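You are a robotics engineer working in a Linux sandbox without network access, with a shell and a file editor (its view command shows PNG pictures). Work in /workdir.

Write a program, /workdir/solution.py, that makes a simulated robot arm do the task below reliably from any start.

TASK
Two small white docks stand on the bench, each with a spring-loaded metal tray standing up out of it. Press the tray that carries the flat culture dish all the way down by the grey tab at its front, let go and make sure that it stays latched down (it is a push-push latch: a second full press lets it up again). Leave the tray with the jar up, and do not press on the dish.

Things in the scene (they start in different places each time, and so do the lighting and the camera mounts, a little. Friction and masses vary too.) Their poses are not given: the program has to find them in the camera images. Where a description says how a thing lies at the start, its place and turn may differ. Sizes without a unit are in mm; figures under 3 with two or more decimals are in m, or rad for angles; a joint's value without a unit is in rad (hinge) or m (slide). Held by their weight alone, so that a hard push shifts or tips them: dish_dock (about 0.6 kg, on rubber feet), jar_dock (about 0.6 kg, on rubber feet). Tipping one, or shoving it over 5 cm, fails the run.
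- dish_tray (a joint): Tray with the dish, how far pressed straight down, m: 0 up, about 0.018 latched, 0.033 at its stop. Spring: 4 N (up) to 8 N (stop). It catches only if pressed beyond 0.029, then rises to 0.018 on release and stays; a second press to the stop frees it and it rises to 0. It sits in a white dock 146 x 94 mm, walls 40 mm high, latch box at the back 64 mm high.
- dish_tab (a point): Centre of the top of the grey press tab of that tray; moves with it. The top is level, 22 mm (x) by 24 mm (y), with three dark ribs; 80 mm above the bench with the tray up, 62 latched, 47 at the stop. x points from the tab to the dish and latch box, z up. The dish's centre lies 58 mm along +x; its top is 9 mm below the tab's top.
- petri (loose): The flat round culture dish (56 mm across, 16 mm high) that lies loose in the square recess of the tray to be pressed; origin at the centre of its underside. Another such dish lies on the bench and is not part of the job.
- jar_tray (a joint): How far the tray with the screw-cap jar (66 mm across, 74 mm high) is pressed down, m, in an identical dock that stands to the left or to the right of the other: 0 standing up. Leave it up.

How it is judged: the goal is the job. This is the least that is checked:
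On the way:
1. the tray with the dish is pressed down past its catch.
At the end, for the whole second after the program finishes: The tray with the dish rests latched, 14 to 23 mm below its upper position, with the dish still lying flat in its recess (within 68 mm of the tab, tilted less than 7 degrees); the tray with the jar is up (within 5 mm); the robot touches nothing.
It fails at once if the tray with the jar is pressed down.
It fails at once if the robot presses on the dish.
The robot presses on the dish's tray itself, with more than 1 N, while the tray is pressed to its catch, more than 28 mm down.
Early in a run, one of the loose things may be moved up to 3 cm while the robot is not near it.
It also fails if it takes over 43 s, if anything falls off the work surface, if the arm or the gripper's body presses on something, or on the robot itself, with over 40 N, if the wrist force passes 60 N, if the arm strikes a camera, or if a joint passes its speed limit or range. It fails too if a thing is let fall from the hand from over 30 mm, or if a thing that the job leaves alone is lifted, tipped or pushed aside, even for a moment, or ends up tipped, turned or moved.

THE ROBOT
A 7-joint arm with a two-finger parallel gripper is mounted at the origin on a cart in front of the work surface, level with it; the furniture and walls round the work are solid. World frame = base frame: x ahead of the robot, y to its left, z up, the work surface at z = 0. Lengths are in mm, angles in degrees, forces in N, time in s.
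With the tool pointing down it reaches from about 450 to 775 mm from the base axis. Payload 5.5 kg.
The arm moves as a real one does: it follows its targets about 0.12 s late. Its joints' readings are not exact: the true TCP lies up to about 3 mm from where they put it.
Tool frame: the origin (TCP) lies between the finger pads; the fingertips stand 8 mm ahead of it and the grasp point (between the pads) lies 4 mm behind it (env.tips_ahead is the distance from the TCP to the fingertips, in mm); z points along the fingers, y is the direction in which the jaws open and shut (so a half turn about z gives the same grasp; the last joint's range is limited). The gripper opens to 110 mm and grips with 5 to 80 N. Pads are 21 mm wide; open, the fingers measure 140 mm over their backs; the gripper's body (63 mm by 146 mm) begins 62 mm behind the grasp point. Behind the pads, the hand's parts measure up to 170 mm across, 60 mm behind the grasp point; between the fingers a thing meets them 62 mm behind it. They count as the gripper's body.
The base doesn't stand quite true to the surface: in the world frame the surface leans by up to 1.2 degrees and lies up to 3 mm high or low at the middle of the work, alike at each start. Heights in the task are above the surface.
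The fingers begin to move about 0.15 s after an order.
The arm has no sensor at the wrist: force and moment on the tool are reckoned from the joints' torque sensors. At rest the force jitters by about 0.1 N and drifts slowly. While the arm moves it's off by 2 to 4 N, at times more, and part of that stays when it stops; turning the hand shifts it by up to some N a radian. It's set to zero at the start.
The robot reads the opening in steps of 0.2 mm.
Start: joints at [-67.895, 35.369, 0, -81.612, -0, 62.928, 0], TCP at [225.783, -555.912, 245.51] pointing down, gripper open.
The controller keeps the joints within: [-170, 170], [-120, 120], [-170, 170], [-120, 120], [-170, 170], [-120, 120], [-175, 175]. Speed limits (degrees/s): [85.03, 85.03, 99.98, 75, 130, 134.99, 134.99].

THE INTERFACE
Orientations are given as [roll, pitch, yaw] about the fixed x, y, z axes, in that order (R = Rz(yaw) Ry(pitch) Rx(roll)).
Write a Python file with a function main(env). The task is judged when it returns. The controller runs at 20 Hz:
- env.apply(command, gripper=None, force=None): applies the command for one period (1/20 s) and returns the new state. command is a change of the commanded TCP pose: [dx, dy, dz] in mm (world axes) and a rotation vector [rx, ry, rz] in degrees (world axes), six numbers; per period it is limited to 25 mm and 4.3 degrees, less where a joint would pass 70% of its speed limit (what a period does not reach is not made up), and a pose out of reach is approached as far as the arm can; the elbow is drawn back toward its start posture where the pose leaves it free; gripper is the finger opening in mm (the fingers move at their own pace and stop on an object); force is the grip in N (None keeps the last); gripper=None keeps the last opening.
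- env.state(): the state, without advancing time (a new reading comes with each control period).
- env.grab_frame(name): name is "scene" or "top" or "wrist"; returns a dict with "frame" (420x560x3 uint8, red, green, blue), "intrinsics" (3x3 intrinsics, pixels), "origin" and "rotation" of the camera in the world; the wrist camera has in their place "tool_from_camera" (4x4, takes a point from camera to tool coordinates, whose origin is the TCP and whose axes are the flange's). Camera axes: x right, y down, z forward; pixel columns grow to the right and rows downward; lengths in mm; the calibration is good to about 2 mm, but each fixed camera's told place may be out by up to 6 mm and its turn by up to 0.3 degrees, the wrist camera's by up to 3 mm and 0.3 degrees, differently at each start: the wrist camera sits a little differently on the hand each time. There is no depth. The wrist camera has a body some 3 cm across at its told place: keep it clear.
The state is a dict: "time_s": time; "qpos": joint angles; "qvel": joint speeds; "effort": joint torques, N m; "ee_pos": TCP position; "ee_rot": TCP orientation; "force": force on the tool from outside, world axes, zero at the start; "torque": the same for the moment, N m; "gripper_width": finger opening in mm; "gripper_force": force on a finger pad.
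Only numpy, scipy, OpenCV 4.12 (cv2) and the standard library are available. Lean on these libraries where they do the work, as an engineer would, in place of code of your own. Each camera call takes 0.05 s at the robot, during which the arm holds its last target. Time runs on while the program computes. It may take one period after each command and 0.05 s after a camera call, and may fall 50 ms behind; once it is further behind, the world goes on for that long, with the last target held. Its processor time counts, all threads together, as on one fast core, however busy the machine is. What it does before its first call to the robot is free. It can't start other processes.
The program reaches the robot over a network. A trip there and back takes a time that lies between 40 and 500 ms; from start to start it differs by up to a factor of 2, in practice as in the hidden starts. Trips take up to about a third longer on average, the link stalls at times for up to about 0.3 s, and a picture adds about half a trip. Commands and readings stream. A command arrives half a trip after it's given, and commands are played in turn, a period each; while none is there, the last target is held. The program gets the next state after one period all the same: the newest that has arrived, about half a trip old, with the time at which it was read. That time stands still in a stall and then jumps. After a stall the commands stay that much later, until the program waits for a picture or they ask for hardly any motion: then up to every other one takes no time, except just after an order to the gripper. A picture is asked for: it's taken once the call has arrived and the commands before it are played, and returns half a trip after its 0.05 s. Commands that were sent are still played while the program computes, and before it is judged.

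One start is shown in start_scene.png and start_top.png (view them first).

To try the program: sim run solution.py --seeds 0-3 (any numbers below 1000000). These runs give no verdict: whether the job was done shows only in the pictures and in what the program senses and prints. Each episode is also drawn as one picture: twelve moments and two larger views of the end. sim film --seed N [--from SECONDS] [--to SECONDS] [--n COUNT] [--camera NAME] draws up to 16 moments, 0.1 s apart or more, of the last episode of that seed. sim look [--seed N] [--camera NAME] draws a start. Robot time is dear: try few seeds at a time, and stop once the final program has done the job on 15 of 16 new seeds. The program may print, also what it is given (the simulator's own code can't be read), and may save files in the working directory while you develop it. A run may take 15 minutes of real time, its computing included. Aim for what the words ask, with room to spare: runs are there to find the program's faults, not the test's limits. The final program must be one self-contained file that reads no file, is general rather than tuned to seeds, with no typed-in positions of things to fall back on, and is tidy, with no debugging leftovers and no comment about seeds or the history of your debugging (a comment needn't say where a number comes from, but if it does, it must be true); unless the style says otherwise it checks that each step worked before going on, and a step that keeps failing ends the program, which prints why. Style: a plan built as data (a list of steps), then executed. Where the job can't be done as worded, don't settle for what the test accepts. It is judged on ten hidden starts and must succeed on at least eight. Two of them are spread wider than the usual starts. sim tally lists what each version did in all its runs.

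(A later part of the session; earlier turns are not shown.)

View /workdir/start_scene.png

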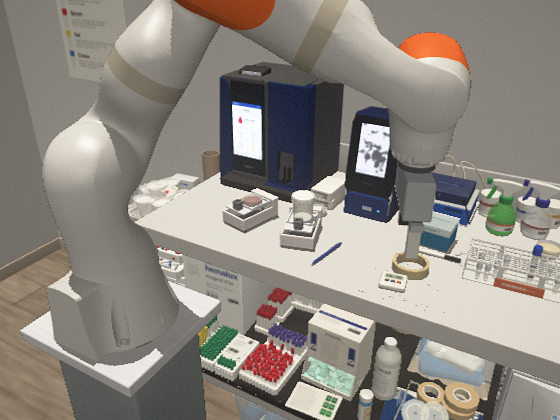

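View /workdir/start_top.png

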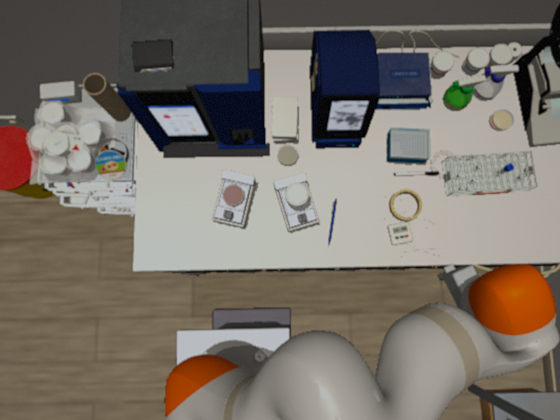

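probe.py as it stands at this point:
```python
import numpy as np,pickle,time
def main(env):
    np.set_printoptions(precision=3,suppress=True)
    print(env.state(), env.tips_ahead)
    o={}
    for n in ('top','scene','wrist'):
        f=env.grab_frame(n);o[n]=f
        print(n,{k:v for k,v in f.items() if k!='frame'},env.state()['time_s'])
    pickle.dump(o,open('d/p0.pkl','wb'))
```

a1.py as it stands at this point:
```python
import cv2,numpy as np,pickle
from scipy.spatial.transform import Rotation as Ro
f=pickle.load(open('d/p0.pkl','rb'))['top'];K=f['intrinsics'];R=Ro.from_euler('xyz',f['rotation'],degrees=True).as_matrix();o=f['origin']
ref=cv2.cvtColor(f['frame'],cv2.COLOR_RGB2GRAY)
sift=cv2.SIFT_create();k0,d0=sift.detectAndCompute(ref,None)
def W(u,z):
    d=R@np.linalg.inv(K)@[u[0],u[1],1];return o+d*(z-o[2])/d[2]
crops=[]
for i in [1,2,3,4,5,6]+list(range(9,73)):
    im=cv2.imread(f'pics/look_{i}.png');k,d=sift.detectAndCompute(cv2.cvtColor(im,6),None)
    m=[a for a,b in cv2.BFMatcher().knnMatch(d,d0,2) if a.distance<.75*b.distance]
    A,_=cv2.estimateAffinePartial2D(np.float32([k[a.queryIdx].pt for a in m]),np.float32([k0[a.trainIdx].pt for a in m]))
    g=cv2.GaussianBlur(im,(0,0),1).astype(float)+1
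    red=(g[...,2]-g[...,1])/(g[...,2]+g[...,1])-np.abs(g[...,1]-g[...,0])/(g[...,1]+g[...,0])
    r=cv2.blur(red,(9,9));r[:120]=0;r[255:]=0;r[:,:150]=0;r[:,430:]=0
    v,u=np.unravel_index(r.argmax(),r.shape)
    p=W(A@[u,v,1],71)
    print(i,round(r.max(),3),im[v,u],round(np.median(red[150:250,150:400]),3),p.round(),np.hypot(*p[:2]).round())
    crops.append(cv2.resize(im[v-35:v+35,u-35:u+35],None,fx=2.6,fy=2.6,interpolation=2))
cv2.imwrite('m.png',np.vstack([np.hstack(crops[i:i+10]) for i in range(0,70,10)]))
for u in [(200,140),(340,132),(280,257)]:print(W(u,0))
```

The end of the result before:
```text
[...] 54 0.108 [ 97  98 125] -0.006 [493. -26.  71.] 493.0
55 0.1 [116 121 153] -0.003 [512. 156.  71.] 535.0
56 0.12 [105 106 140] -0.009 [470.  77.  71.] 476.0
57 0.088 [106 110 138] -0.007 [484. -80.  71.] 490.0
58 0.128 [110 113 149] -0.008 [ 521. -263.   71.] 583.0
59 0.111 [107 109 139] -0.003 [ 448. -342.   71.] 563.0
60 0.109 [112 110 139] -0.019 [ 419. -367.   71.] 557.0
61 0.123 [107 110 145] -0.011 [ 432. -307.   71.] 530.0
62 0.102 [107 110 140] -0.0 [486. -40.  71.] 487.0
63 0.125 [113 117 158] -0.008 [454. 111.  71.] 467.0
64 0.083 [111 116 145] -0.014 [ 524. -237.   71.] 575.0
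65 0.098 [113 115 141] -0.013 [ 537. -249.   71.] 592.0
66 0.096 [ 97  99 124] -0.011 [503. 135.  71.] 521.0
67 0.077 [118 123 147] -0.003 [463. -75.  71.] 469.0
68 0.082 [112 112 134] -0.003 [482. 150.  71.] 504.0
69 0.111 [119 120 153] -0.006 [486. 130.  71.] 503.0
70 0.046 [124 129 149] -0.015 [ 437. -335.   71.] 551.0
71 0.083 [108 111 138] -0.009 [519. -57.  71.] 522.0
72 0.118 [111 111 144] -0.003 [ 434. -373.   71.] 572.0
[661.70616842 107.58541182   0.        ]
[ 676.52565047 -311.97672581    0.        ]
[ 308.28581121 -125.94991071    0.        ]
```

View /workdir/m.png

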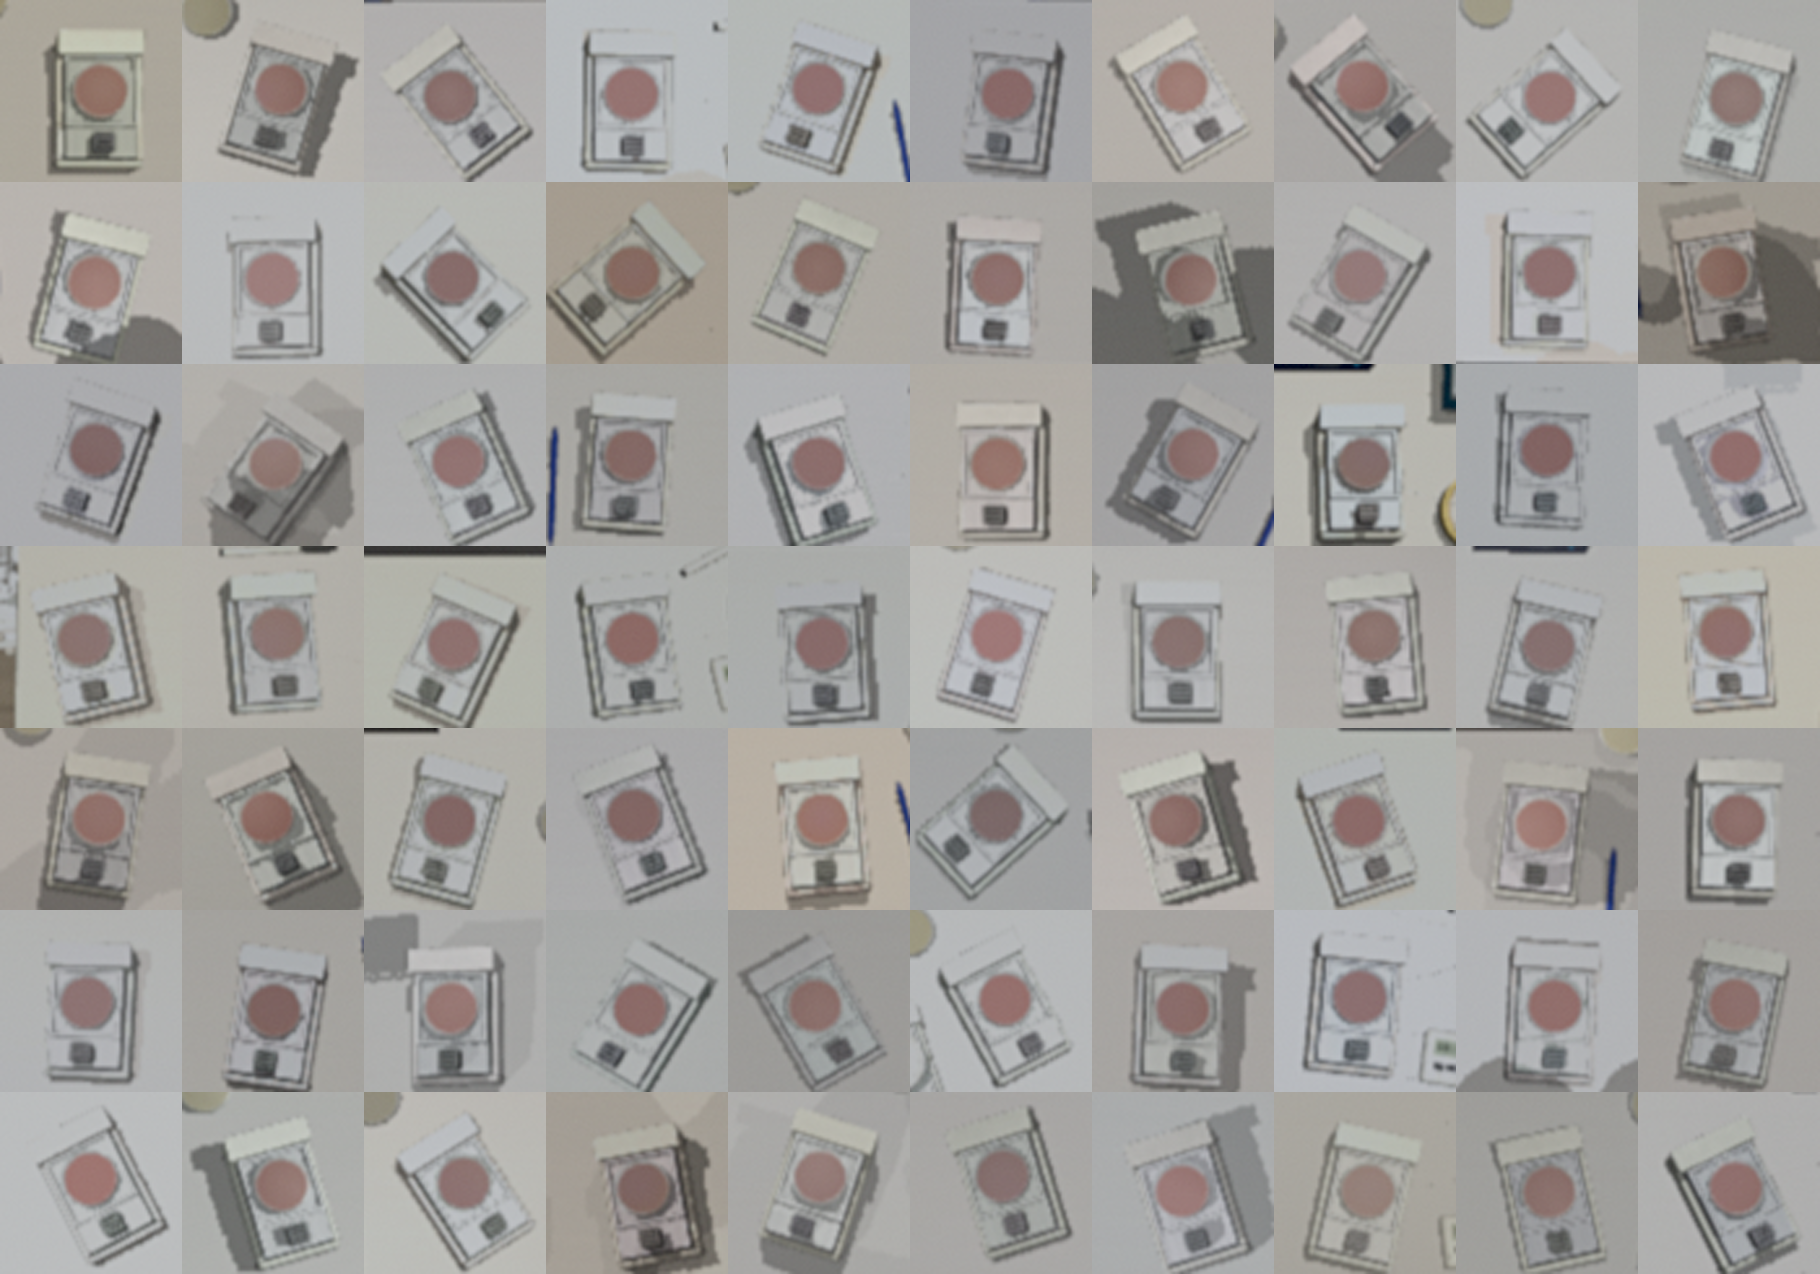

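```bash
cd /workdir; cat > probe.py <<'E'
import numpy as np,pickle,cv2
from scipy.spatial.transform import Rotation as Ro
def rot(e): return Ro.from_euler('xyz',e,degrees=True)
def main(env):
    np.set_printoptions(precision=2,suppress=True)
    f=env.grab_frame('top');K=f['intrinsics'];R=rot(f['rotation']).as_matrix();o=f['origin']
    def W(u,z):
        d=R@np.linalg.inv(K)@[u[0],u[1],1];return o+d*(z-o[2])/d[2]
    def P(p):
        c=K@R.T@(p-o);return c[:2]/c[2]
    g=cv2.GaussianBlur(f['frame'],(0,0),1).astype(float)+1
    red=(g[...,0]-g[...,1])/(g[...,0]+g[...,1])-np.abs(g[...,1]-g[...,2])/(g[...,1]+g[...,2])
    r=cv2.blur(red,(15,15));r[:120]=0;r[255:]=0;r[:,:150]=0;r[:,430:]=0
    v,u=np.unravel_index(r.argmax(),r.shape);dish=W((u,v),68)
    gr=cv2.blur(g.mean(2),(7,7)).astype(np.float32)
    c=[dish+[-58*np.cos(a),-58*np.sin(a),12] for a in np.radians(np.arange(-60,61,2))]
    tab=min(c,key=lambda p:cv2.getRectSubPix(gr,(1,1),tuple(map(float,P(p))))[0,0])
    print(dish,tab)
    s=env.state();cur=[s['ee_pos'].copy(),rot(s['ee_rot'])];log=[];pics=[f]
    def ap(c,**k):
        s=env.apply(c,**k);log.append((cur[0].copy(),s));return s
    def go(p,Rr,T):
        n=int(T*20);p0,R0=cur;dp=np.array(p)-p0;dr=(Rr*R0.inv()).as_rotvec(degrees=True)
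        t=np.linspace(0,1,n+1);w=np.diff(t*t*(3-2*t))
        for a in w:
            cur[0]=cur[0]+dp*a; ap(np.r_[dp*a,dr*a],gripper=0,force=20)
        cur[1]=Rr
    def wait(T):
        for i in range(int(T*20)): s=ap(np.zeros(6))
        return s
    def pic():
        wait(.5);f=env.grab_frame('wrist');f['state']=wait(.1);pics.append(f);s=f['state'];print(s['time_s'],s['ee_pos']-cur[0],s['ee_rot'],s['qpos'],s['force'],s['gripper_width'])
    D=rot([180,0,90])
    go([tab[0],tab[1],220],D,3.5);pic()
    go([tab[0],tab[1],160],D,1);pic()
    go([tab[0],tab[1]-40,120],D,1);pic()
    go([tab[0],tab[1],120],D,1);pic()
    go([tab[0],tab[1],100],D,1);pic()
    pickle.dump((pics,log,tab,dish),open('d/p1_%d.pkl'%abs(tab[1]),'wb'))
E
sim run probe.py --seeds 20,24; ls d; python3 -c "
import cv2,numpy as np,pickle,glob
cv2.imwrite('m.png',np.vstack([np.hstack([p['frame'][...,::-1] for p in np.array(pickle.load(open(f,'rb'))[0])[[1,2,3,4]]]) for f in glob.glob('d/p1_*')]))"
```

View /workdir/m.png

```text
seed 20: ran (14.09 s)
  peaks (forces smoothed over 0.04 s; joint_speed as a share of its limit): {'wrist_N': 4.53, 'joint_speed': 0.36}
  printed:
    [481.38  54.75  68.  ] [424.27  44.67  80.  ]
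    4.7083 [-0.01 -0.    0.  ] [-180.    0.   90.] [  -3.64   17.87   11.28 -113.88   -4.59   48.66  100.14] [2.7  0.04 0.47] 0.484
    6.775 [-0.    0.    0.01] [-180.    0.   90.] [  -1.53   24.32    8.97 -116.27   -5.76   39.82  101.09] [2.25 0.49 0.8 ] 0.484
    8.675 [0.01 0.01 0.01] [180.   0.  90.] [  -4.56   28.91    6.21 -117.49   -5.39   33.86   95.36] [2.46 1.66 1.07] 0.484
    10.6417 [0.   0.   0.01] [180.   0.  90.] [   1.57   29.07    5.32 -117.11   -4.62   34.01  100.06] [ 1.81 -0.    1.08] 0.484
    12.6167 [ 0.   -0.01  0.  ] [180.   0.  90.] [   2.61   31.62    4.08 -117.31   -4.14   31.2    99.63] [1.11 0.68 1.03] 0.484
seed 24: ran (14.09 s)
  peaks (forces smoothed over 0.04 s; joint_speed as a share of its limit): {'wrist_N': 1.18, 'joint_speed': 0.39}
  printed:
    [466.32  73.    68.  ] [410.04  87.03  80.  ]
    4.725 [10.1  -4.69  4.31] [-179.6    -0.27   90.  ] [  -0.59   17.93   13.43 -113.16   -4.92   49.81  105.41] [-1.62 -0.66 -0.58] 0.484
    6.6 [10.1  -4.7   4.31] [-179.6    -0.26   90.  ] [   2.92   24.16    9.48 -115.62   -5.38   40.98  105.68] [-1.41 -1.27 -0.  ] 0.484
    8.6583 [10.11 -4.69  4.32] [-179.6    -0.26   90.  ] [   0.16   28.35    6.46 -117.47   -4.83   34.81   99.83] [-0.86  1.02  0.21] 0.484
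    10.5917 [10.1  -4.7   4.31] [-179.6    -0.27   90.  ] [   6.4    28.8     5.37 -116.53   -3.9    35.18  104.32] [-1.1   0.93  0.2 ] 0.484
    12.5583 [10.1  -4.69  4.32] [-179.6    -0.27   90.  ] [   7.16   31.33    4.47 -116.76   -3.71   32.39  104.12] [0.42 0.92 0.4 ] 0.484
seed 20 drawn, picture: /workdir/pics/film_3_20.png
seed 24 drawn, picture: /workdir/pics/film_3_24.png
2 run
p0.pkl
p1_44.pkl
p1_87.pkl
```

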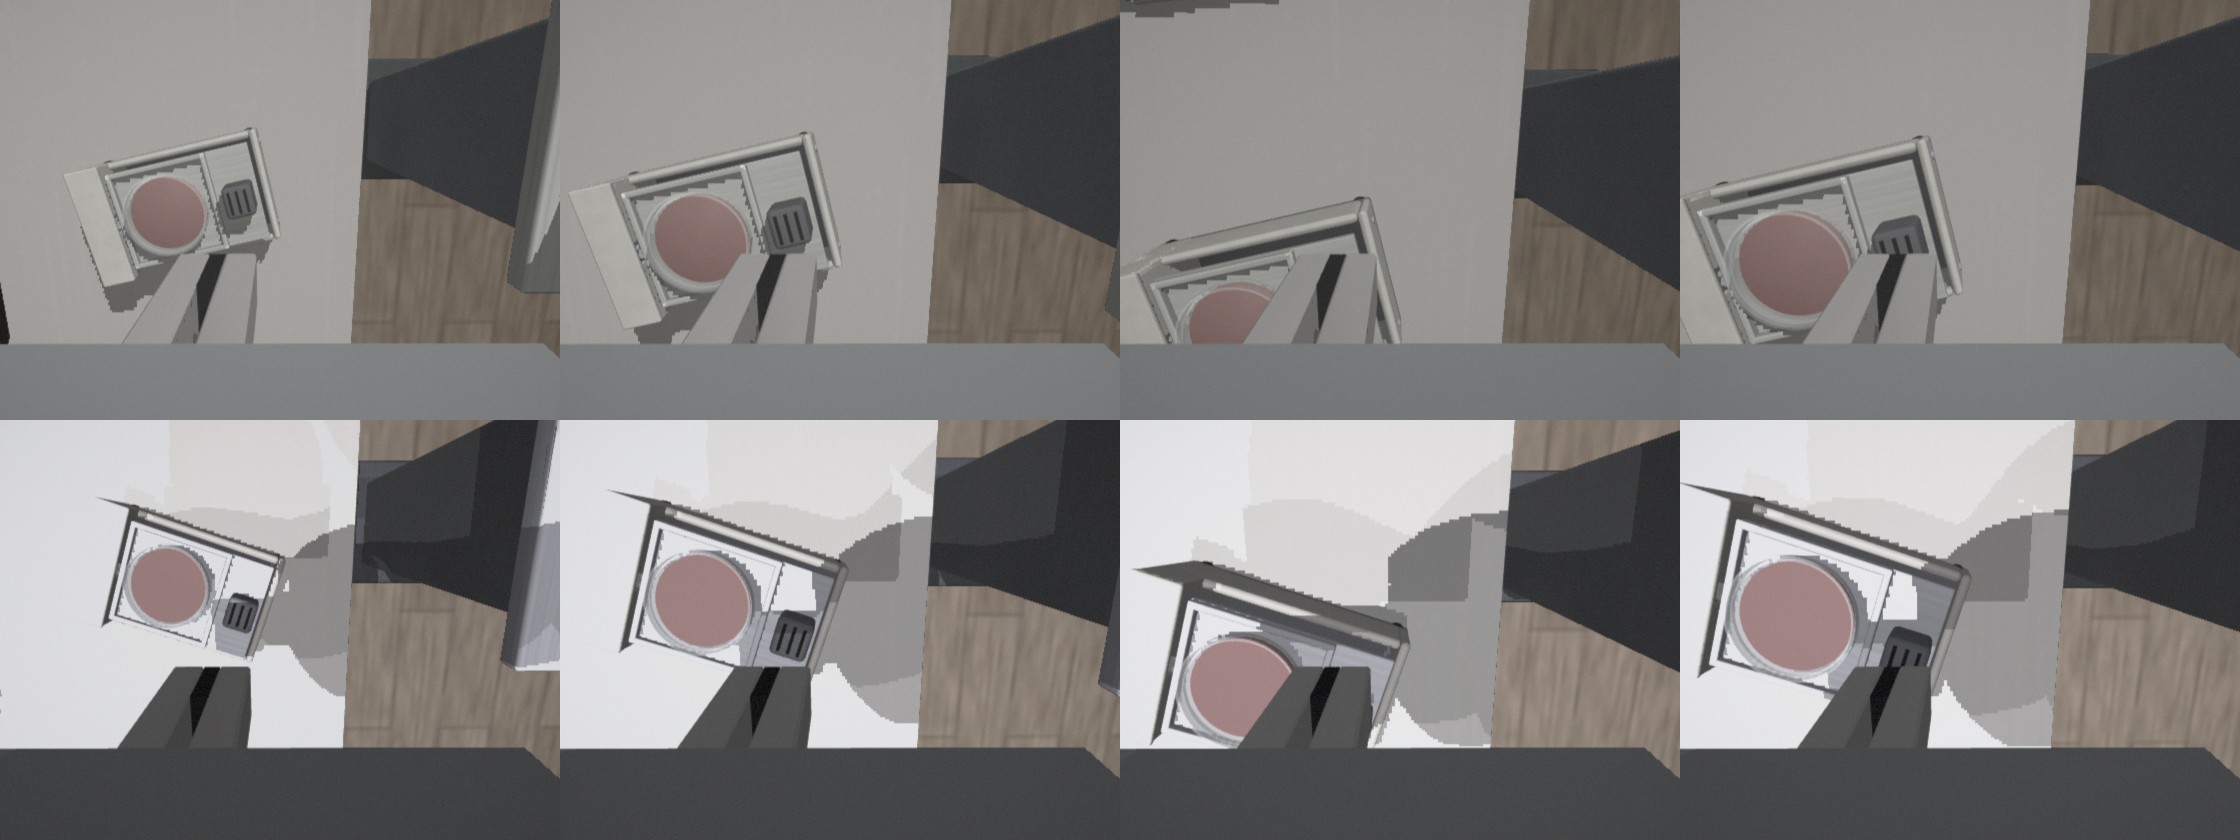

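```bash
cd /workdir; cat > a2.py <<'E'
import cv2,numpy as np,pickle,glob
from scipy.spatial.transform import Rotation as Ro
rows=[]
for fn in glob.glob('d/p1_*'):
    pics,log,tab,dish=pickle.load(open(fn,'rb'));row=[]
    a=np.arctan2(*(dish-tab)[1::-1])
    for f in [pics[1],pics[2],pics[4]]:
        s=f['state'];T=np.eye(4);T[:3,:3]=Ro.from_euler('xyz',s['ee_rot'],degrees=True).as_matrix();T[:3,3]=s['ee_pos'];T=T@f['tool_from_camera']
        gx,gy=np.meshgrid(np.arange(-30,100,.2),np.arange(-40,40,.2))
        p=np.stack([tab[0]+gx*np.cos(a)-gy*np.sin(a),tab[1]+gx*np.sin(a)+gy*np.cos(a),80+0*gx],-1)
        c=(p-T[:3,3])@T[:3,:3]@f['intrinsics'].T;uv=(c[...,:2]/c[...,2:]).astype('f4')
        row.append(cv2.remap(f['frame'],uv,None,2)[...,::-1])
    rows.append(np.hstack(row));print(f['tool_from_camera'],f['intrinsics'])
cv2.imwrite('m.png',np.vstack(rows))
E
python3 a2.py
```

View /workdir/m.png

```text
[[ 2.63578844e-04  9.65984823e-01  2.58598631e-01 -6.60548197e+01]
 [-9.99999705e-01  6.79980254e-05  7.65254265e-04 -2.22155101e+01]
 [ 7.21639810e-04 -2.58598757e-01  9.65984556e-01 -1.29385325e+02]
 [ 0.00000000e+00  0.00000000e+00  0.00000000e+00  1.00000000e+00]] [[376.55540185   0.         276.50099204]
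 [  0.         376.55540185 206.93939571]
 [  0.           0.           1.        ]]
[[ 2.63578844e-04  9.65984823e-01  2.58598631e-01 -6.60549922e+01]
 [-9.99999705e-01  6.79980254e-05  7.65254265e-04 -2.22156932e+01]
 [ 7.21639810e-04 -2.58598757e-01  9.65984556e-01 -1.29384177e+02]
 [ 0.00000000e+00  0.00000000e+00  0.00000000e+00  1.00000000e+00]] [[376.55540185   0.         276.50099204]
 [  0.         376.55540185 206.93939571]
 [  0.           0.           1.        ]]
```

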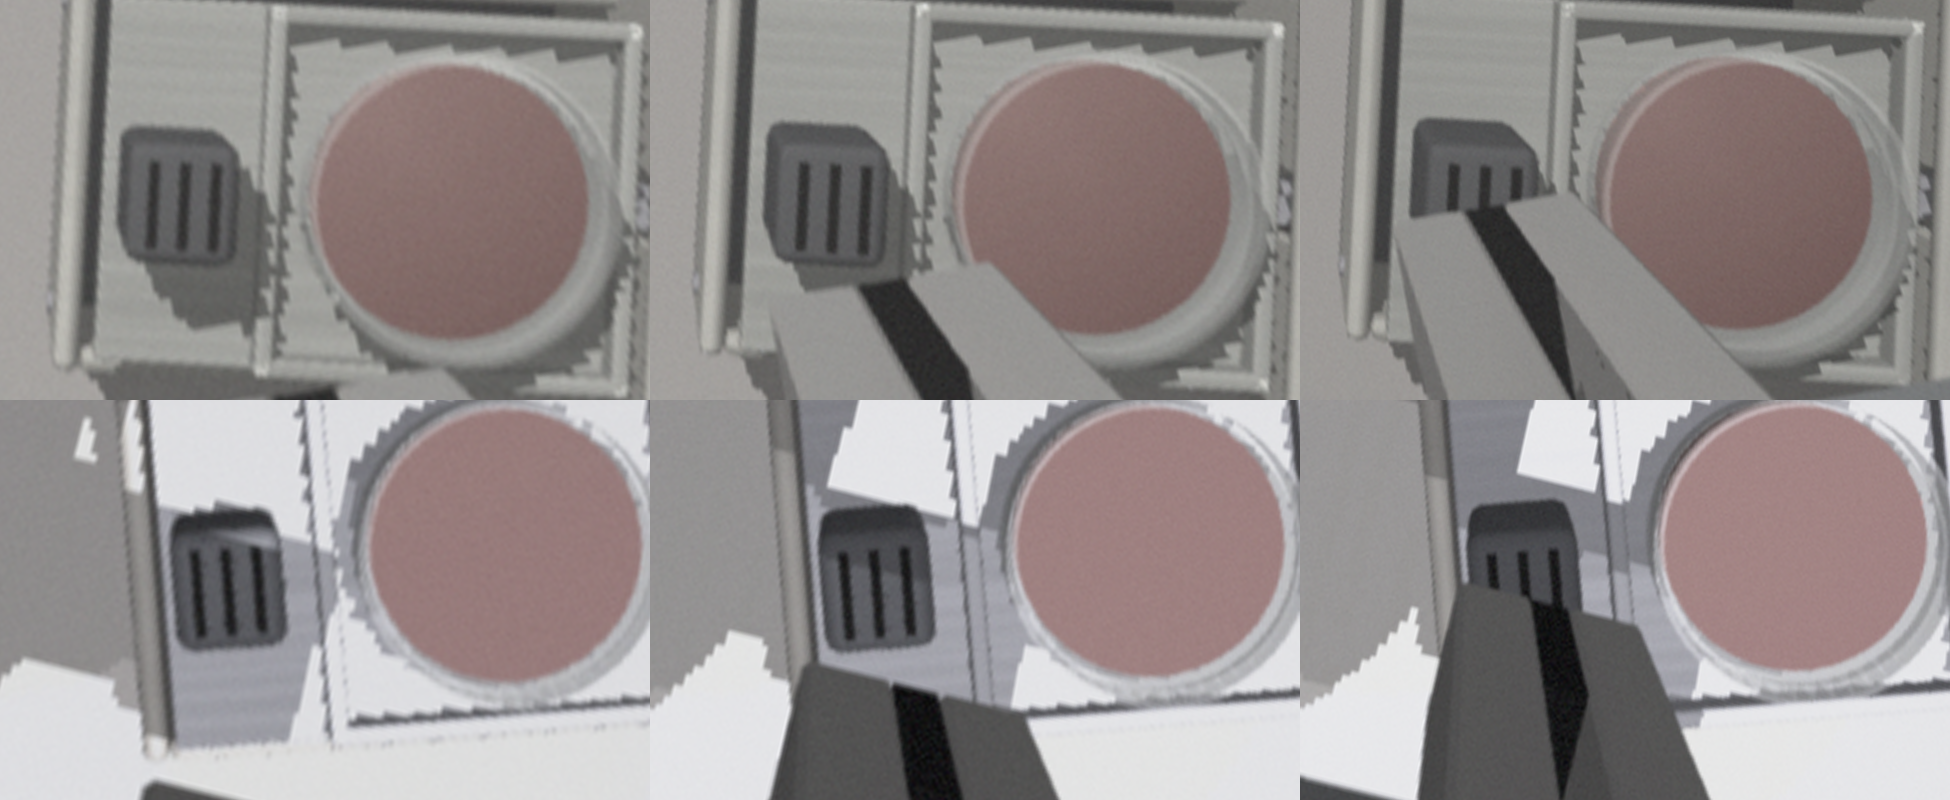

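```bash
cd /workdir; cat > solution.py <<'E'
"""Latch the tray that carries the culture dish by pressing its grey tab.

The top camera finds the red dish, the wrist camera finds the ribbed tab beside it and
triangulates it, the shut fingers press it until they feel the stop, and the wrist camera
measures it again to see that the tray stayed down.  Units: mm, degrees, N, s.
"""
from collections import namedtuple

import cv2
import numpy as np
from scipy.spatial.transform import Rotation

# The dock.
TAB_UP_Z, TAB_LATCHED_Z, DISH_TOP_Z = 80.0, 62.0, 71.0
TAB_SIZE = (22.0, 24.0)
RIB_PITCH, RIB_WIDTH, RIB_LENGTH = 6.0, 2.0, 17.0
TAB_TO_DISH, DISH_RADIUS = 58.0, 28.0
CATCH_DEPTH, STOP_DEPTH = 29.0, 33.0
LATCHED_DROP = (14.0, 23.0)

# The robot.
PERIOD = 0.05
TIME_LIMIT = 43.0
WRIST_TO_TCP = 275.0
MIN_WRIST_RADIUS = 435.0        # nearer to the base, the elbow comes close to its limit
HAND_YAW = 90.0                 # the wide side of the hand runs fore and aft, clear of the jar
TRAVEL_SPEED, TURN_SPEED, NEAR_SPEED = 250.0, 30.0, 90.0

# Looking.  Viewpoints are TCP offsets from the thing looked at; later ones are spares.
DISH_RADII = (330.0, 830.0)     # distances from the base at which a dish could be served
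SURVEY_VIEWS = [(-45, 55, 140), (-10, 85, 150), (-60, 20, 160)]
TAB_VIEWS = [(0, 70, 90), (0, 10, 90), (40, 35, 100), (-30, 45, 100)]
MIN_DISH_SCORE, MIN_TAB_SCORE = 0.02, 0.5
MIN_PARALLAX, MAX_RAY_MISS = 8.0, 1.5

# Pressing.
HOVER = 10.0                    # fingertips above the tab before the press
FREE_DEPTH = 24.0               # reached without creeping
OVERTRAVEL = 7.0                # how far past its expected place the stop is sought
PRESS_SPEED, CREEP_SPEED = 20.0, 4.0
PRESS_LEAD, CREEP_LEAD = 8.0, 1.2   # how far the command may run ahead of the reading
STOP_FORCE = 15.0               # the spring alone gives 8 N at most


class StepFailed(Exception):
    """A step did not have the effect it should have had."""


# ---------------------------------------------------------------- vision

def rotation_of(roll_pitch_yaw):
    return Rotation.from_euler("xyz", roll_pitch_yaw, degrees=True)


def heading(yaw):
    return np.array([np.cos(np.radians(yaw)), np.sin(np.radians(yaw)), 0.0])


class View:
    """A picture, with the pose in the world of the camera that took it."""

    def __init__(self, shot, origin, axes):
        self.image = shot["frame"]
        self.origin = np.asarray(origin, float)
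        self.projection = np.asarray(shot["intrinsics"]) @ axes.T

    def flatten(self, centre, yaw, half, scale):
        """A square of the level plane through centre, as if seen from straight above.

        Returns it with the 3x3 matrix that takes (column, row, 1) to a point in the world.
        """
        n = round(half / scale)
        ex, ey = heading(yaw) * scale, heading(yaw + 90) * scale
        corner = centre - n * (ex + ey)
        homography = self.projection @ np.column_stack([ex, ey, corner - self.origin])
        patch = cv2.warpPerspective(self.image, homography, (2 * n + 1, 2 * n + 1),
                                    flags=cv2.INTER_LINEAR | cv2.WARP_INVERSE_MAP)
        return patch.astype(np.float32), np.column_stack([ex, ey, corner])


def find_dish(view, centre, half):
    """Centre of the best dish-sized red disc within half of centre, or None."""
    scale = 3.0
    patch, to_world = view.flatten(centre, 0.0, half, scale)
    brightness = patch.sum(axis=2)
    white = np.median(patch[brightness >= np.percentile(brightness, 75)], axis=0)
    r, g, b = cv2.split(cv2.GaussianBlur(patch * (white.mean() / white), (0, 0), 1.0) + 5.0)
    redness = np.clip((r - g) / (r + g) - np.abs(g - b) / (g + b), 0.0, 0.15)

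    # A disc is red in every sector of its inside and in no sector of a ring around it.
    reach = round(1.6 * DISH_RADIUS / scale)
    dy, dx = np.mgrid[-reach:reach + 1, -reach:reach + 1] * scale
    radius = np.hypot(dx, dy) / DISH_RADIUS
    sector = np.floor(np.arctan2(dy, dx) / (np.pi / 3)) % 6

    def sector_means(inner, outer):
        masks = [(radius >= inner) & (radius < outer) & (sector == k) for k in range(6)]
        return [cv2.filter2D(redness, -1, (m / m.sum()).astype(np.float32)) for m in masks]

    score = np.min(sector_means(0.4, 0.9), axis=0) - np.max(sector_means(1.15, 1.6), axis=0)
    rows, columns = np.indices(score.shape)
    world = np.dstack([columns, rows, np.ones_like(rows)]) @ to_world.T
    distance = np.hypot(world[..., 0], world[..., 1])
    score[(distance < DISH_RADII[0]) | (distance > DISH_RADII[1])] = 0.0
    best = np.unravel_index(score.argmax(), score.shape)
    return world[best] if score[best] >= MIN_DISH_SCORE else None


def rib_template(scale):
    nx, ny = (round(size / 2 / scale) for size in TAB_SIZE)
    y, x = np.mgrid[-ny:ny + 1, -nx:nx + 1] * scale
    from_rib = np.minimum(np.abs(x), np.abs(np.abs(x) - RIB_PITCH))
    across = np.clip(0.5 + RIB_WIDTH / 2 - from_rib, 0, 1)
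    along = np.clip(0.5 + RIB_LENGTH / 2 - np.abs(y), 0, 1)
    return (across * along).astype(np.float32)


Match = namedtuple("Match", "score point yaw")


def match_ribs(view, guesses, slack, scale):
    """The best match of the tab's ribs within slack of any of the (point, yaw) guesses."""
    template = rib_template(scale)
    kernel = np.ones((1, 2 * round(RIB_WIDTH / scale) + 1), np.uint8)
    matches = []
    for point, yaw in guesses:
        patch, to_world = view.flatten(point, yaw, max(TAB_SIZE) / 2 + slack, scale)
        # Thin dark lines in the logarithm look alike in light and in shadow.
        lines = cv2.morphologyEx(np.log(patch.mean(axis=2) + 15.0), cv2.MORPH_BLACKHAT, kernel)
        _, score, _, (column, row) = cv2.minMaxLoc(
            cv2.matchTemplate(lines, template, cv2.TM_CCOEFF_NORMED))
        pixel = [column + template.shape[1] // 2, row + template.shape[0] // 2, 1]
        matches.append(Match(score, to_world @ pixel, yaw))
    return max(matches, key=lambda match: match.score)


def find_tab(view, guesses):
    """The tab near one of the (point, yaw) guesses, as a Match, or None."""
    rough = match_ribs(view, guesses, slack=12.0, scale=0.5)
    turns = [(rough.point, rough.yaw + turn) for turn in np.arange(-4.5, 4.6, 1.5)]
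    fine = match_ribs(view, turns, slack=2.0, scale=0.2)
    return fine if fine.score >= MIN_TAB_SCORE else None


def triangulate(rays):
    """The point where the (origin, unit direction) rays meet, or None if they don't fix one."""
    widest = min(a @ b for _, a in rays for _, b in rays)
    if widest > np.cos(np.radians(MIN_PARALLAX)):
        return None
    across = [np.eye(3) - np.outer(direction, direction) for _, direction in rays]
    point = np.linalg.solve(sum(across), sum(m @ ray[0] for m, ray in zip(across, rays)))
    miss = max(np.linalg.norm(m @ (point - ray[0])) for m, ray in zip(across, rays))
    return point if miss <= MAX_RAY_MISS else None


# ---------------------------------------------------------------- motion

def hand_orientation(point):
    """Fingers down; close to the base they lean inward, which keeps the wrist in reach."""
    radius = np.hypot(point[0], point[1])
    lean = np.arcsin(np.clip((MIN_WRIST_RADIUS - radius) / WRIST_TO_TCP, 0.0, 0.35))
    axis = np.array([-point[1], point[0], 0.0]) / radius
    return Rotation.from_rotvec(lean * axis) * rotation_of([180.0, 0.0, HAND_YAW])


def cylindrical(point):
    return np.array([np.hypot(point[0], point[1]), np.arctan2(point[1], point[0]), point[2]])


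class Arm:
    """Streams commands, with the fingers shut, and keeps track of the commanded pose."""

    def __init__(self, env):
        self.env = env
        self.state = env.state()
        self.adopt_reading()

    def adopt_reading(self):
        self.position = np.array(self.state["ee_pos"], float)
        self.orientation = rotation_of(self.state["ee_rot"])

    def command(self, position, orientation):
        turn = (orientation * self.orientation.inv()).as_rotvec(degrees=True)
        self.state = self.env.apply(np.r_[position - self.position, turn], gripper=0.0, force=20.0)
        self.position, self.orientation = position, orientation

    def hold(self, seconds):
        for _ in range(round(seconds / PERIOD)):
            self.command(self.position, self.orientation)

    def move(self, goal, speed, orientation=None):
        """Move smoothly to goal, on an arc round the base so as to stay within reach."""
        if orientation is None:
            orientation = hand_orientation(goal)
        start, end, facing = cylindrical(self.position), cylindrical(goal), self.orientation
        turn = (orientation * facing.inv()).as_rotvec()
        seconds = max(np.linalg.norm(goal - self.position) / speed,
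                      np.degrees(np.linalg.norm(turn)) / TURN_SPEED, 0.5)
        for t in np.linspace(0.0, 1.0, round(seconds / PERIOD) + 1)[1:]:
            share = t * t * (3 - 2 * t)
            radius, bearing, z = start + share * (end - start)
            self.command(np.array([radius * np.cos(bearing), radius * np.sin(bearing), z]),
                         Rotation.from_rotvec(share * turn) * facing)

    def settle(self):
        """Wait until the readings show the arm at rest at the commanded pose."""
        for _ in range(round(2.0 / PERIOD)):
            self.hold(PERIOD)
            if (np.linalg.norm(self.state["ee_pos"] - self.position) < 0.2
                    and np.abs(self.state["qvel"]).max() < 0.5):
                return
        self.adopt_reading()
        raise StepFailed("the arm did not reach its target")

    def look_from(self, point, speed=NEAR_SPEED):
        """Take a wrist picture with the TCP at rest at point."""
        self.move(point, speed)
        self.hold(0.35)
        shot = self.env.grab_frame("wrist")
        self.settle()
        mount = np.asarray(shot["tool_from_camera"])
        hand = rotation_of(self.state["ee_rot"]).as_matrix()
        return View(shot, self.state["ee_pos"] + hand @ mount[:3, 3], hand @ mount[:3, :3])

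    def upward_force(self, seconds):
        """Mean upward force on the hand while it holds still."""
        readings = []
        for _ in range(round(seconds / PERIOD)):
            self.hold(PERIOD)
            readings.append(self.state["force"][2])
        return float(np.mean(readings))

    def push_down(self, floor, speed, lead, force_limit):
        """Go straight down to floor; True if the upward force reached force_limit on the way.

        The command stays within lead of the newest reading, which bounds the overshoot
        whatever the delay on the link.
        """
        deadline = self.state["time_s"] + 12.0
        while self.state["force"][2] < force_limit:
            if self.position[2] <= floor + 1e-6 or self.state["time_s"] > deadline:
                return False
            z = max(self.position[2] - speed * PERIOD, self.state["ee_pos"][2] - lead, floor)
            self.command(np.r_[self.position[:2], min(z, self.position[2])], self.orientation)
        return True


# ---------------------------------------------------------------- the steps

class Job:
    """The steps of the job, and what they have found out so far."""

    def __init__(self, env):
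        self.env = env
        self.arm = Arm(env)
        self.home = self.arm.position
        self.dish = None            # centre of the dish's top
        self.tab = None             # centre of the tab's top with the tray up
        self.yaw = None             # direction from the tab to the dish
        self.touch_z = None         # TCP height at which the fingertips meet the tab
        self.rest_force = None      # upward force read with the hand free
        self.stop_force = STOP_FORCE
        self.drop = None            # how far the tab stayed down after the press

    def locate_dish(self):
        if np.linalg.norm(self.arm.position - self.home) > 1.0:
            self.arm.move(self.home, TRAVEL_SPEED)      # out of the top camera's way
        shot = self.env.grab_frame("top")
        view = View(shot, shot["origin"], rotation_of(shot["rotation"]).as_matrix())
        reach = DISH_RADII[1]
        self.dish = find_dish(view, np.array([reach, 0.0, DISH_TOP_Z]), reach)
        if self.dish is None:
            raise StepFailed("no culture dish in the top picture")

    def locate_tab(self):
        for offset in SURVEY_VIEWS:
            view = self.arm.look_from(self.dish + offset, TRAVEL_SPEED)
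            dish = find_dish(view, self.dish, 100.0)
            if dish is None:
                continue
            above = np.r_[dish[:2], TAB_UP_Z]
            tab = find_tab(view, [(above - TAB_TO_DISH * heading(yaw), yaw)
                                  for yaw in range(-180, 180, 6)])
            if tab is not None:
                self.dish, self.tab, self.yaw = dish, tab.point, tab.yaw
                return
        raise StepFailed("no dish with a ribbed tab beside it in the wrist pictures")

    def triangulate_tab(self, drops, views):
        """Where the tab is now, given that it is about one of drops below self.tab."""
        guesses = [(self.tab - [0.0, 0.0, drop], self.yaw) for drop in drops]
        rays, seen = [], []
        for offset in views:
            view = self.arm.look_from(self.tab + offset)
            seen.append(view)
            tab = find_tab(view, guesses)
            if tab is None:
                continue
            direction = tab.point - view.origin
            ray = (view.origin, direction / np.linalg.norm(direction))
            for earlier in rays:
                point = triangulate([earlier, ray])
                if point is not None:
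                    return point, seen
            rays.append(ray)
        raise StepFailed("the tab was not seen alike from two places")

    def measure_tab(self):
        tab, _ = self.triangulate_tab([0.0], TAB_VIEWS)
        if abs(tab[2] - TAB_UP_Z) > 15.0:
            raise StepFailed(f"the tab seems to stand {tab[2]:.0f} mm high")
        self.tab = tab

    def hover(self):
        orientation = hand_orientation(self.tab)
        touch = self.tab - orientation.apply([0.0, 0.0, self.env.tips_ahead])
        self.touch_z = touch[2]
        self.arm.move(touch + [0.0, 0.0, HOVER], NEAR_SPEED, orientation)
        self.arm.settle()
        if self.arm.state["gripper_width"] > 3.0:
            raise StepFailed("the fingers did not shut")
        self.rest_force = self.arm.upward_force(0.2)

    def press(self):
        arm, limit = self.arm, self.rest_force + self.stop_force
        felt = (arm.push_down(self.touch_z - FREE_DEPTH, PRESS_SPEED, PRESS_LEAD, limit)
                or arm.push_down(self.touch_z - STOP_DEPTH - OVERTRAVEL,
                                 CREEP_SPEED, CREEP_LEAD, limit))
        force = arm.upward_force(0.2) - self.rest_force
        depth = self.touch_z - arm.state["ee_pos"][2]
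        print(f"pressed {depth:.1f} mm with {force:.1f} N; stop {'felt' if felt else 'not felt'}")

    def release(self):
        arm = self.arm
        arm.move(np.r_[arm.position[:2], self.touch_z], 2 * PRESS_SPEED, arm.orientation)
        arm.move(arm.position + [0.0, 0.0, 70.0], NEAR_SPEED, arm.orientation)

    def measure_drop(self):
        views = [TAB_VIEWS[1], TAB_VIEWS[0]] + TAB_VIEWS[2:]
        tab, seen = self.triangulate_tab([0.0, TAB_UP_Z - TAB_LATCHED_Z], views)
        self.drop = self.tab[2] - tab[2]
        print(f"the tab stands {self.drop:.1f} mm below its upper position")

    def confirm_latched(self):
        if not LATCHED_DROP[0] <= self.drop <= LATCHED_DROP[1]:
            raise StepFailed("the tray did not stay latched")


Step = namedtuple("Step", "name action retry_from tries")

PLAN = [
    Step("locate dish", Job.locate_dish, "locate dish", 3),
    Step("locate tab", Job.locate_tab, "locate dish", 2),
    Step("measure tab", Job.measure_tab, "locate tab", 2),
    Step("hover", Job.hover, "hover", 2),
    Step("press", Job.press, None, 1),
    Step("release", Job.release, None, 1),
    Step("measure drop", Job.measure_drop, "measure drop", 2),
    Step("confirm latched", Job.confirm_latched, "hover", 2),
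]


def main(env):
    job = Job(env)
    names = [step.name for step in PLAN]
    failures = dict.fromkeys(names, 0)
    index = 0
    while index < len(PLAN):
        step = PLAN[index]
        try:
            step.action(job)
            index += 1
        except StepFailed as reason:
            failures[step.name] += 1
            print(f"{step.name}: {reason}")
            if failures[step.name] >= step.tries:
                print("giving up")
                return
            index = names.index(step.retry_from)
    print("done: the tray with the dish is latched down")
E
cat > hook.py <<'E'

import pickle as _pk
_main=main
class _Env:
    def __init__(s,e): s.e=e;s.log=[];s.pics=[];s.tips_ahead=e.tips_ahead;s.cmd=np.array(e.state()['ee_pos'])
    def state(s): return s.e.state()
    def apply(s,c,**k):
        r=s.e.apply(c,**k);s.cmd=s.cmd+c[:3];s.log.append((s.cmd,r));return r
    def grab_frame(s,n):
        f=s.e.grab_frame(n);s.pics.append((f,len(s.log)));return f
_views=[]
_ft=find_tab
def find_tab(v,g):
    m=_ft(v,g);_views.append((v.image,v.origin,v.projection,g));print('  tab',None if m is None else (round(m.score,2),m.point.round(1).tolist(),float(m.yaw)));return m
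def _wrap(st):
    def f(j):
        try: st.action(j)
        finally: print('%.1f'%j.arm.state['time_s'],st.name, j.tab.round(1) if st.name=='measure tab' else j.dish.round(1) if st.name.startswith('locate') and j.dish is not None else '')
    return st._replace(action=f)
PLAN[:]=[_wrap(s) for s in PLAN]
def main(env):
    e=_Env(env)
    try:_main(e)
    finally:
        tag=int(e.pics[0][0]['frame'].sum())%100000;print('tag',tag)
        _pk.dump((e.log,e.pics,_views),open('d/r_%d.pkl'%tag,'wb'))
E
cat > t1.py <<'E'
import solution as S,pickle,cv2,numpy as np,glob,time
f=pickle.load(open('d/p0.pkl','rb'))['top']
for i in [1,2,3,4,5,6]+list(range(9,73)):
    f['frame']=cv2.imread(f'pics/look_{i}.png')[...,::-1].copy()
    v=S.View(f,f['origin'],S.rotation_of(f['rotation']).as_matrix());t=time.process_time()
    d=S.find_dish(v,np.array([830,0,71.]),830);t=time.process_time()-t
    lo,hi=0,.2
    for k in range(7):
        S.MIN_DISH_SCORE=(lo+hi)/2
        if S.find_dish(v,np.array([830,0,71.]),830) is None: hi=S.MIN_DISH_SCORE
        else: lo=S.MIN_DISH_SCORE
    S.MIN_DISH_SCORE=.02
    c=v.projection@(d-v.origin);im=v.image.copy();cv2.circle(im,tuple((c[:2]/c[2]).astype(int).tolist()),16,(150,150,150),-1);v.image=im
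    S.MIN_DISH_SCORE=.008;d2=S.find_dish(v,np.array([830,0,71.]),830);S.MIN_DISH_SCORE=.02
    print(i,d,round(lo,3),round(t,2),d2)
for fn in glob.glob('d/p1_*'):
    pics,log,tab,dish=pickle.load(open(fn,'rb'));rays=[]
    for f in pics[1:3]:
        s=f['state'];H=S.rotation_of(s['ee_rot']).as_matrix();M=f['tool_from_camera'];v=S.View(f,s['ee_pos']+H@M[:3,3],H@M[:3,:3])
        t=time.process_time();d=S.find_dish(v,dish,100);m=S.find_tab(v,[(np.r_[d[:2],80]-58*S.heading(y),y) for y in range(-180,180,6)]);print(d,m,time.process_time()-t)
E
python3 t1.py
```

```text
1 [ 512. -291.   71.] 0.08 0.17 None
2 [ 530. -264.   71.] 0.088 0.15 None
3 [515.  72.  71.] 0.078 0.16 None
4 [ 413. -324.   71.] 0.113 0.16 None
5 [500.  54.  71.] 0.103 0.16 None
6 [527. 111.  71.] 0.102 0.17 [ 221. -642.   71.]
9 [ 476. -168.   71.] 0.08 0.17 None
10 [ 491. -303.   71.] 0.095 0.17 None
11 [ 470. -231.   71.] 0.095 0.17 None
12 [470. -57.  71.] 0.067 0.17 None
13 [ 395. -237.   71.] 0.084 0.17 None
14 [461.  36.  71.] 0.089 0.16 [ 227. -684.   71.]
15 [ 458. -282.   71.] 0.091 0.16 None
16 [ 497. -336.   71.] 0.083 0.16 None
17 [ 464. -267.   71.] 0.073 0.17 None
18 [ 392. -288.   71.] 0.089 0.16 None
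19 [461.  69.  71.] 0.077 0.17 [ 275. -753.   71.]
20 [431.  81.  71.] 0.075 0.16 None
21 [ 374. -312.   71.] 0.095 0.17 None
22 [ 446. -222.   71.] 0.075 0.17 None
23 [467.  48.  71.] 0.088 0.16 None
24 [458.  99.  71.] 0.062 0.16 None
25 [473.  90.  71.] 0.097 0.17 None
26 [ 464. -195.   71.] 0.091 0.16 None
27 [ 446. -336.   71.] 0.091 0.16 None
28 [440. 129.  71.] 0.091 0.16 None
29 [ 485. -114.   71.] 0.083 0.15 None
30 [ 524. -348.   71.] 0.066 0.15 None
31 [ 422. -282.   71.] 0.108 0.16 None
32 [443.  30.  71.] 0.113 0.16 None
33 [479. 192.  71.] 0.058 0.15 None
34 [ 440. -462.   71.] 0.07 0.16 None
35 [503.   6.  71.] 0.083 0.16 None
36 [ 407. -354.   71.] 0.111 0.16 None
37 [491. -57.  71.] 0.103 0.16 None
38 [ 506. -219.   71.] 0.106 0.15 None
39 [ 500. -303.   71.] 0.072 0.16 None
40 [470.  24.  71.] 0.066 0.17 None
41 [ 503. -327.   71.] 0.077 0.16 None
42 [503. -36.  71.] 0.075 0.17 None
43 [ 464. -267.   71.] 0.08 0.16 None
44 [491. 144.  71.] 0.094 0.15 None
45 [ 530. -141.   71.] 0.088 0.16 None
46 [485.  27.  71.] 0.092 0.15 None
47 [452. -60.  71.] 0.094 0.16 None
48 [ 488. -168.   71.] 0.069 0.17 None
49 [440. 120.  71.] 0.081 0.17 None
50 [ 536. -255.   71.] 0.111 0.17 None
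51 [506. -81.  71.] 0.086 0.17 None
52 [ 440. -372.   71.] 0.094 0.16 None
53 [494. 105.  71.] 0.08 0.16 None
54 [464. -15.  71.] 0.092 0.18 None
55 [479. 156.  71.] 0.088 0.16 None
56 [428.  39.  71.] 0.109 0.16 None
57 [470. -60.  71.] 0.081 0.17 [ 221. -639.   71.]
58 [ 488. -255.   71.] 0.111 0.16 None
59 [ 428. -363.   71.] 0.097 0.16 None
60 [ 416. -387.   71.] 0.1 0.16 None
61 [ 395. -324.   71.] 0.109 0.16 None
62 [458. -72.  71.] 0.084 0.17 [ 212. -678.   71.]
63 [425.  78.  71.] 0.113 0.18 None
64 [ 500. -243.   71.] 0.078 0.17 None
65 [ 515. -270.   71.] 0.075 0.17 [ 233. -678.   71.]
66 [479.  87.  71.] 0.07 0.17 None
67 [434. -81.  71.] 0.066 0.16 None
68 [467. 141.  71.] 0.07 0.17 None
69 [470. 144.  71.] 0.095 0.16 None
70 [ 425. -345.   71.] 0.048 0.17 None
71 [494. -51.  71.] 0.077 0.17 None
72 [ 398. -357.   71.] 0.095 0.16 None
[487.38468667  60.74654625  68.        ] Match(score=0.9465728402137756, point=array([430.71213142,  46.96244375,  80.        ]), yaw=np.float64(12.0)) 0.04770032799999058
[487.38468667  60.74654625  68.        ] Match(score=0.9404374361038208, point=array([430.61212678,  47.45777983,  80.        ]), yaw=np.float64(13.5)) 0.041132836000002726
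[478.31988615  61.00207519  68.        ] Match(score=0.9681885838508606, point=array([424.75139875,  81.56191852,  80.        ]), yaw=np.float64(-18.0)) 0.04092497599999945
[478.31988615  61.00207519  68.        ] Match(score=0.9612424969673157, point=array([424.71569594,  82.09925018,  80.        ]), yaw=np.float64(-18.0)) 0.041030925999990586
```

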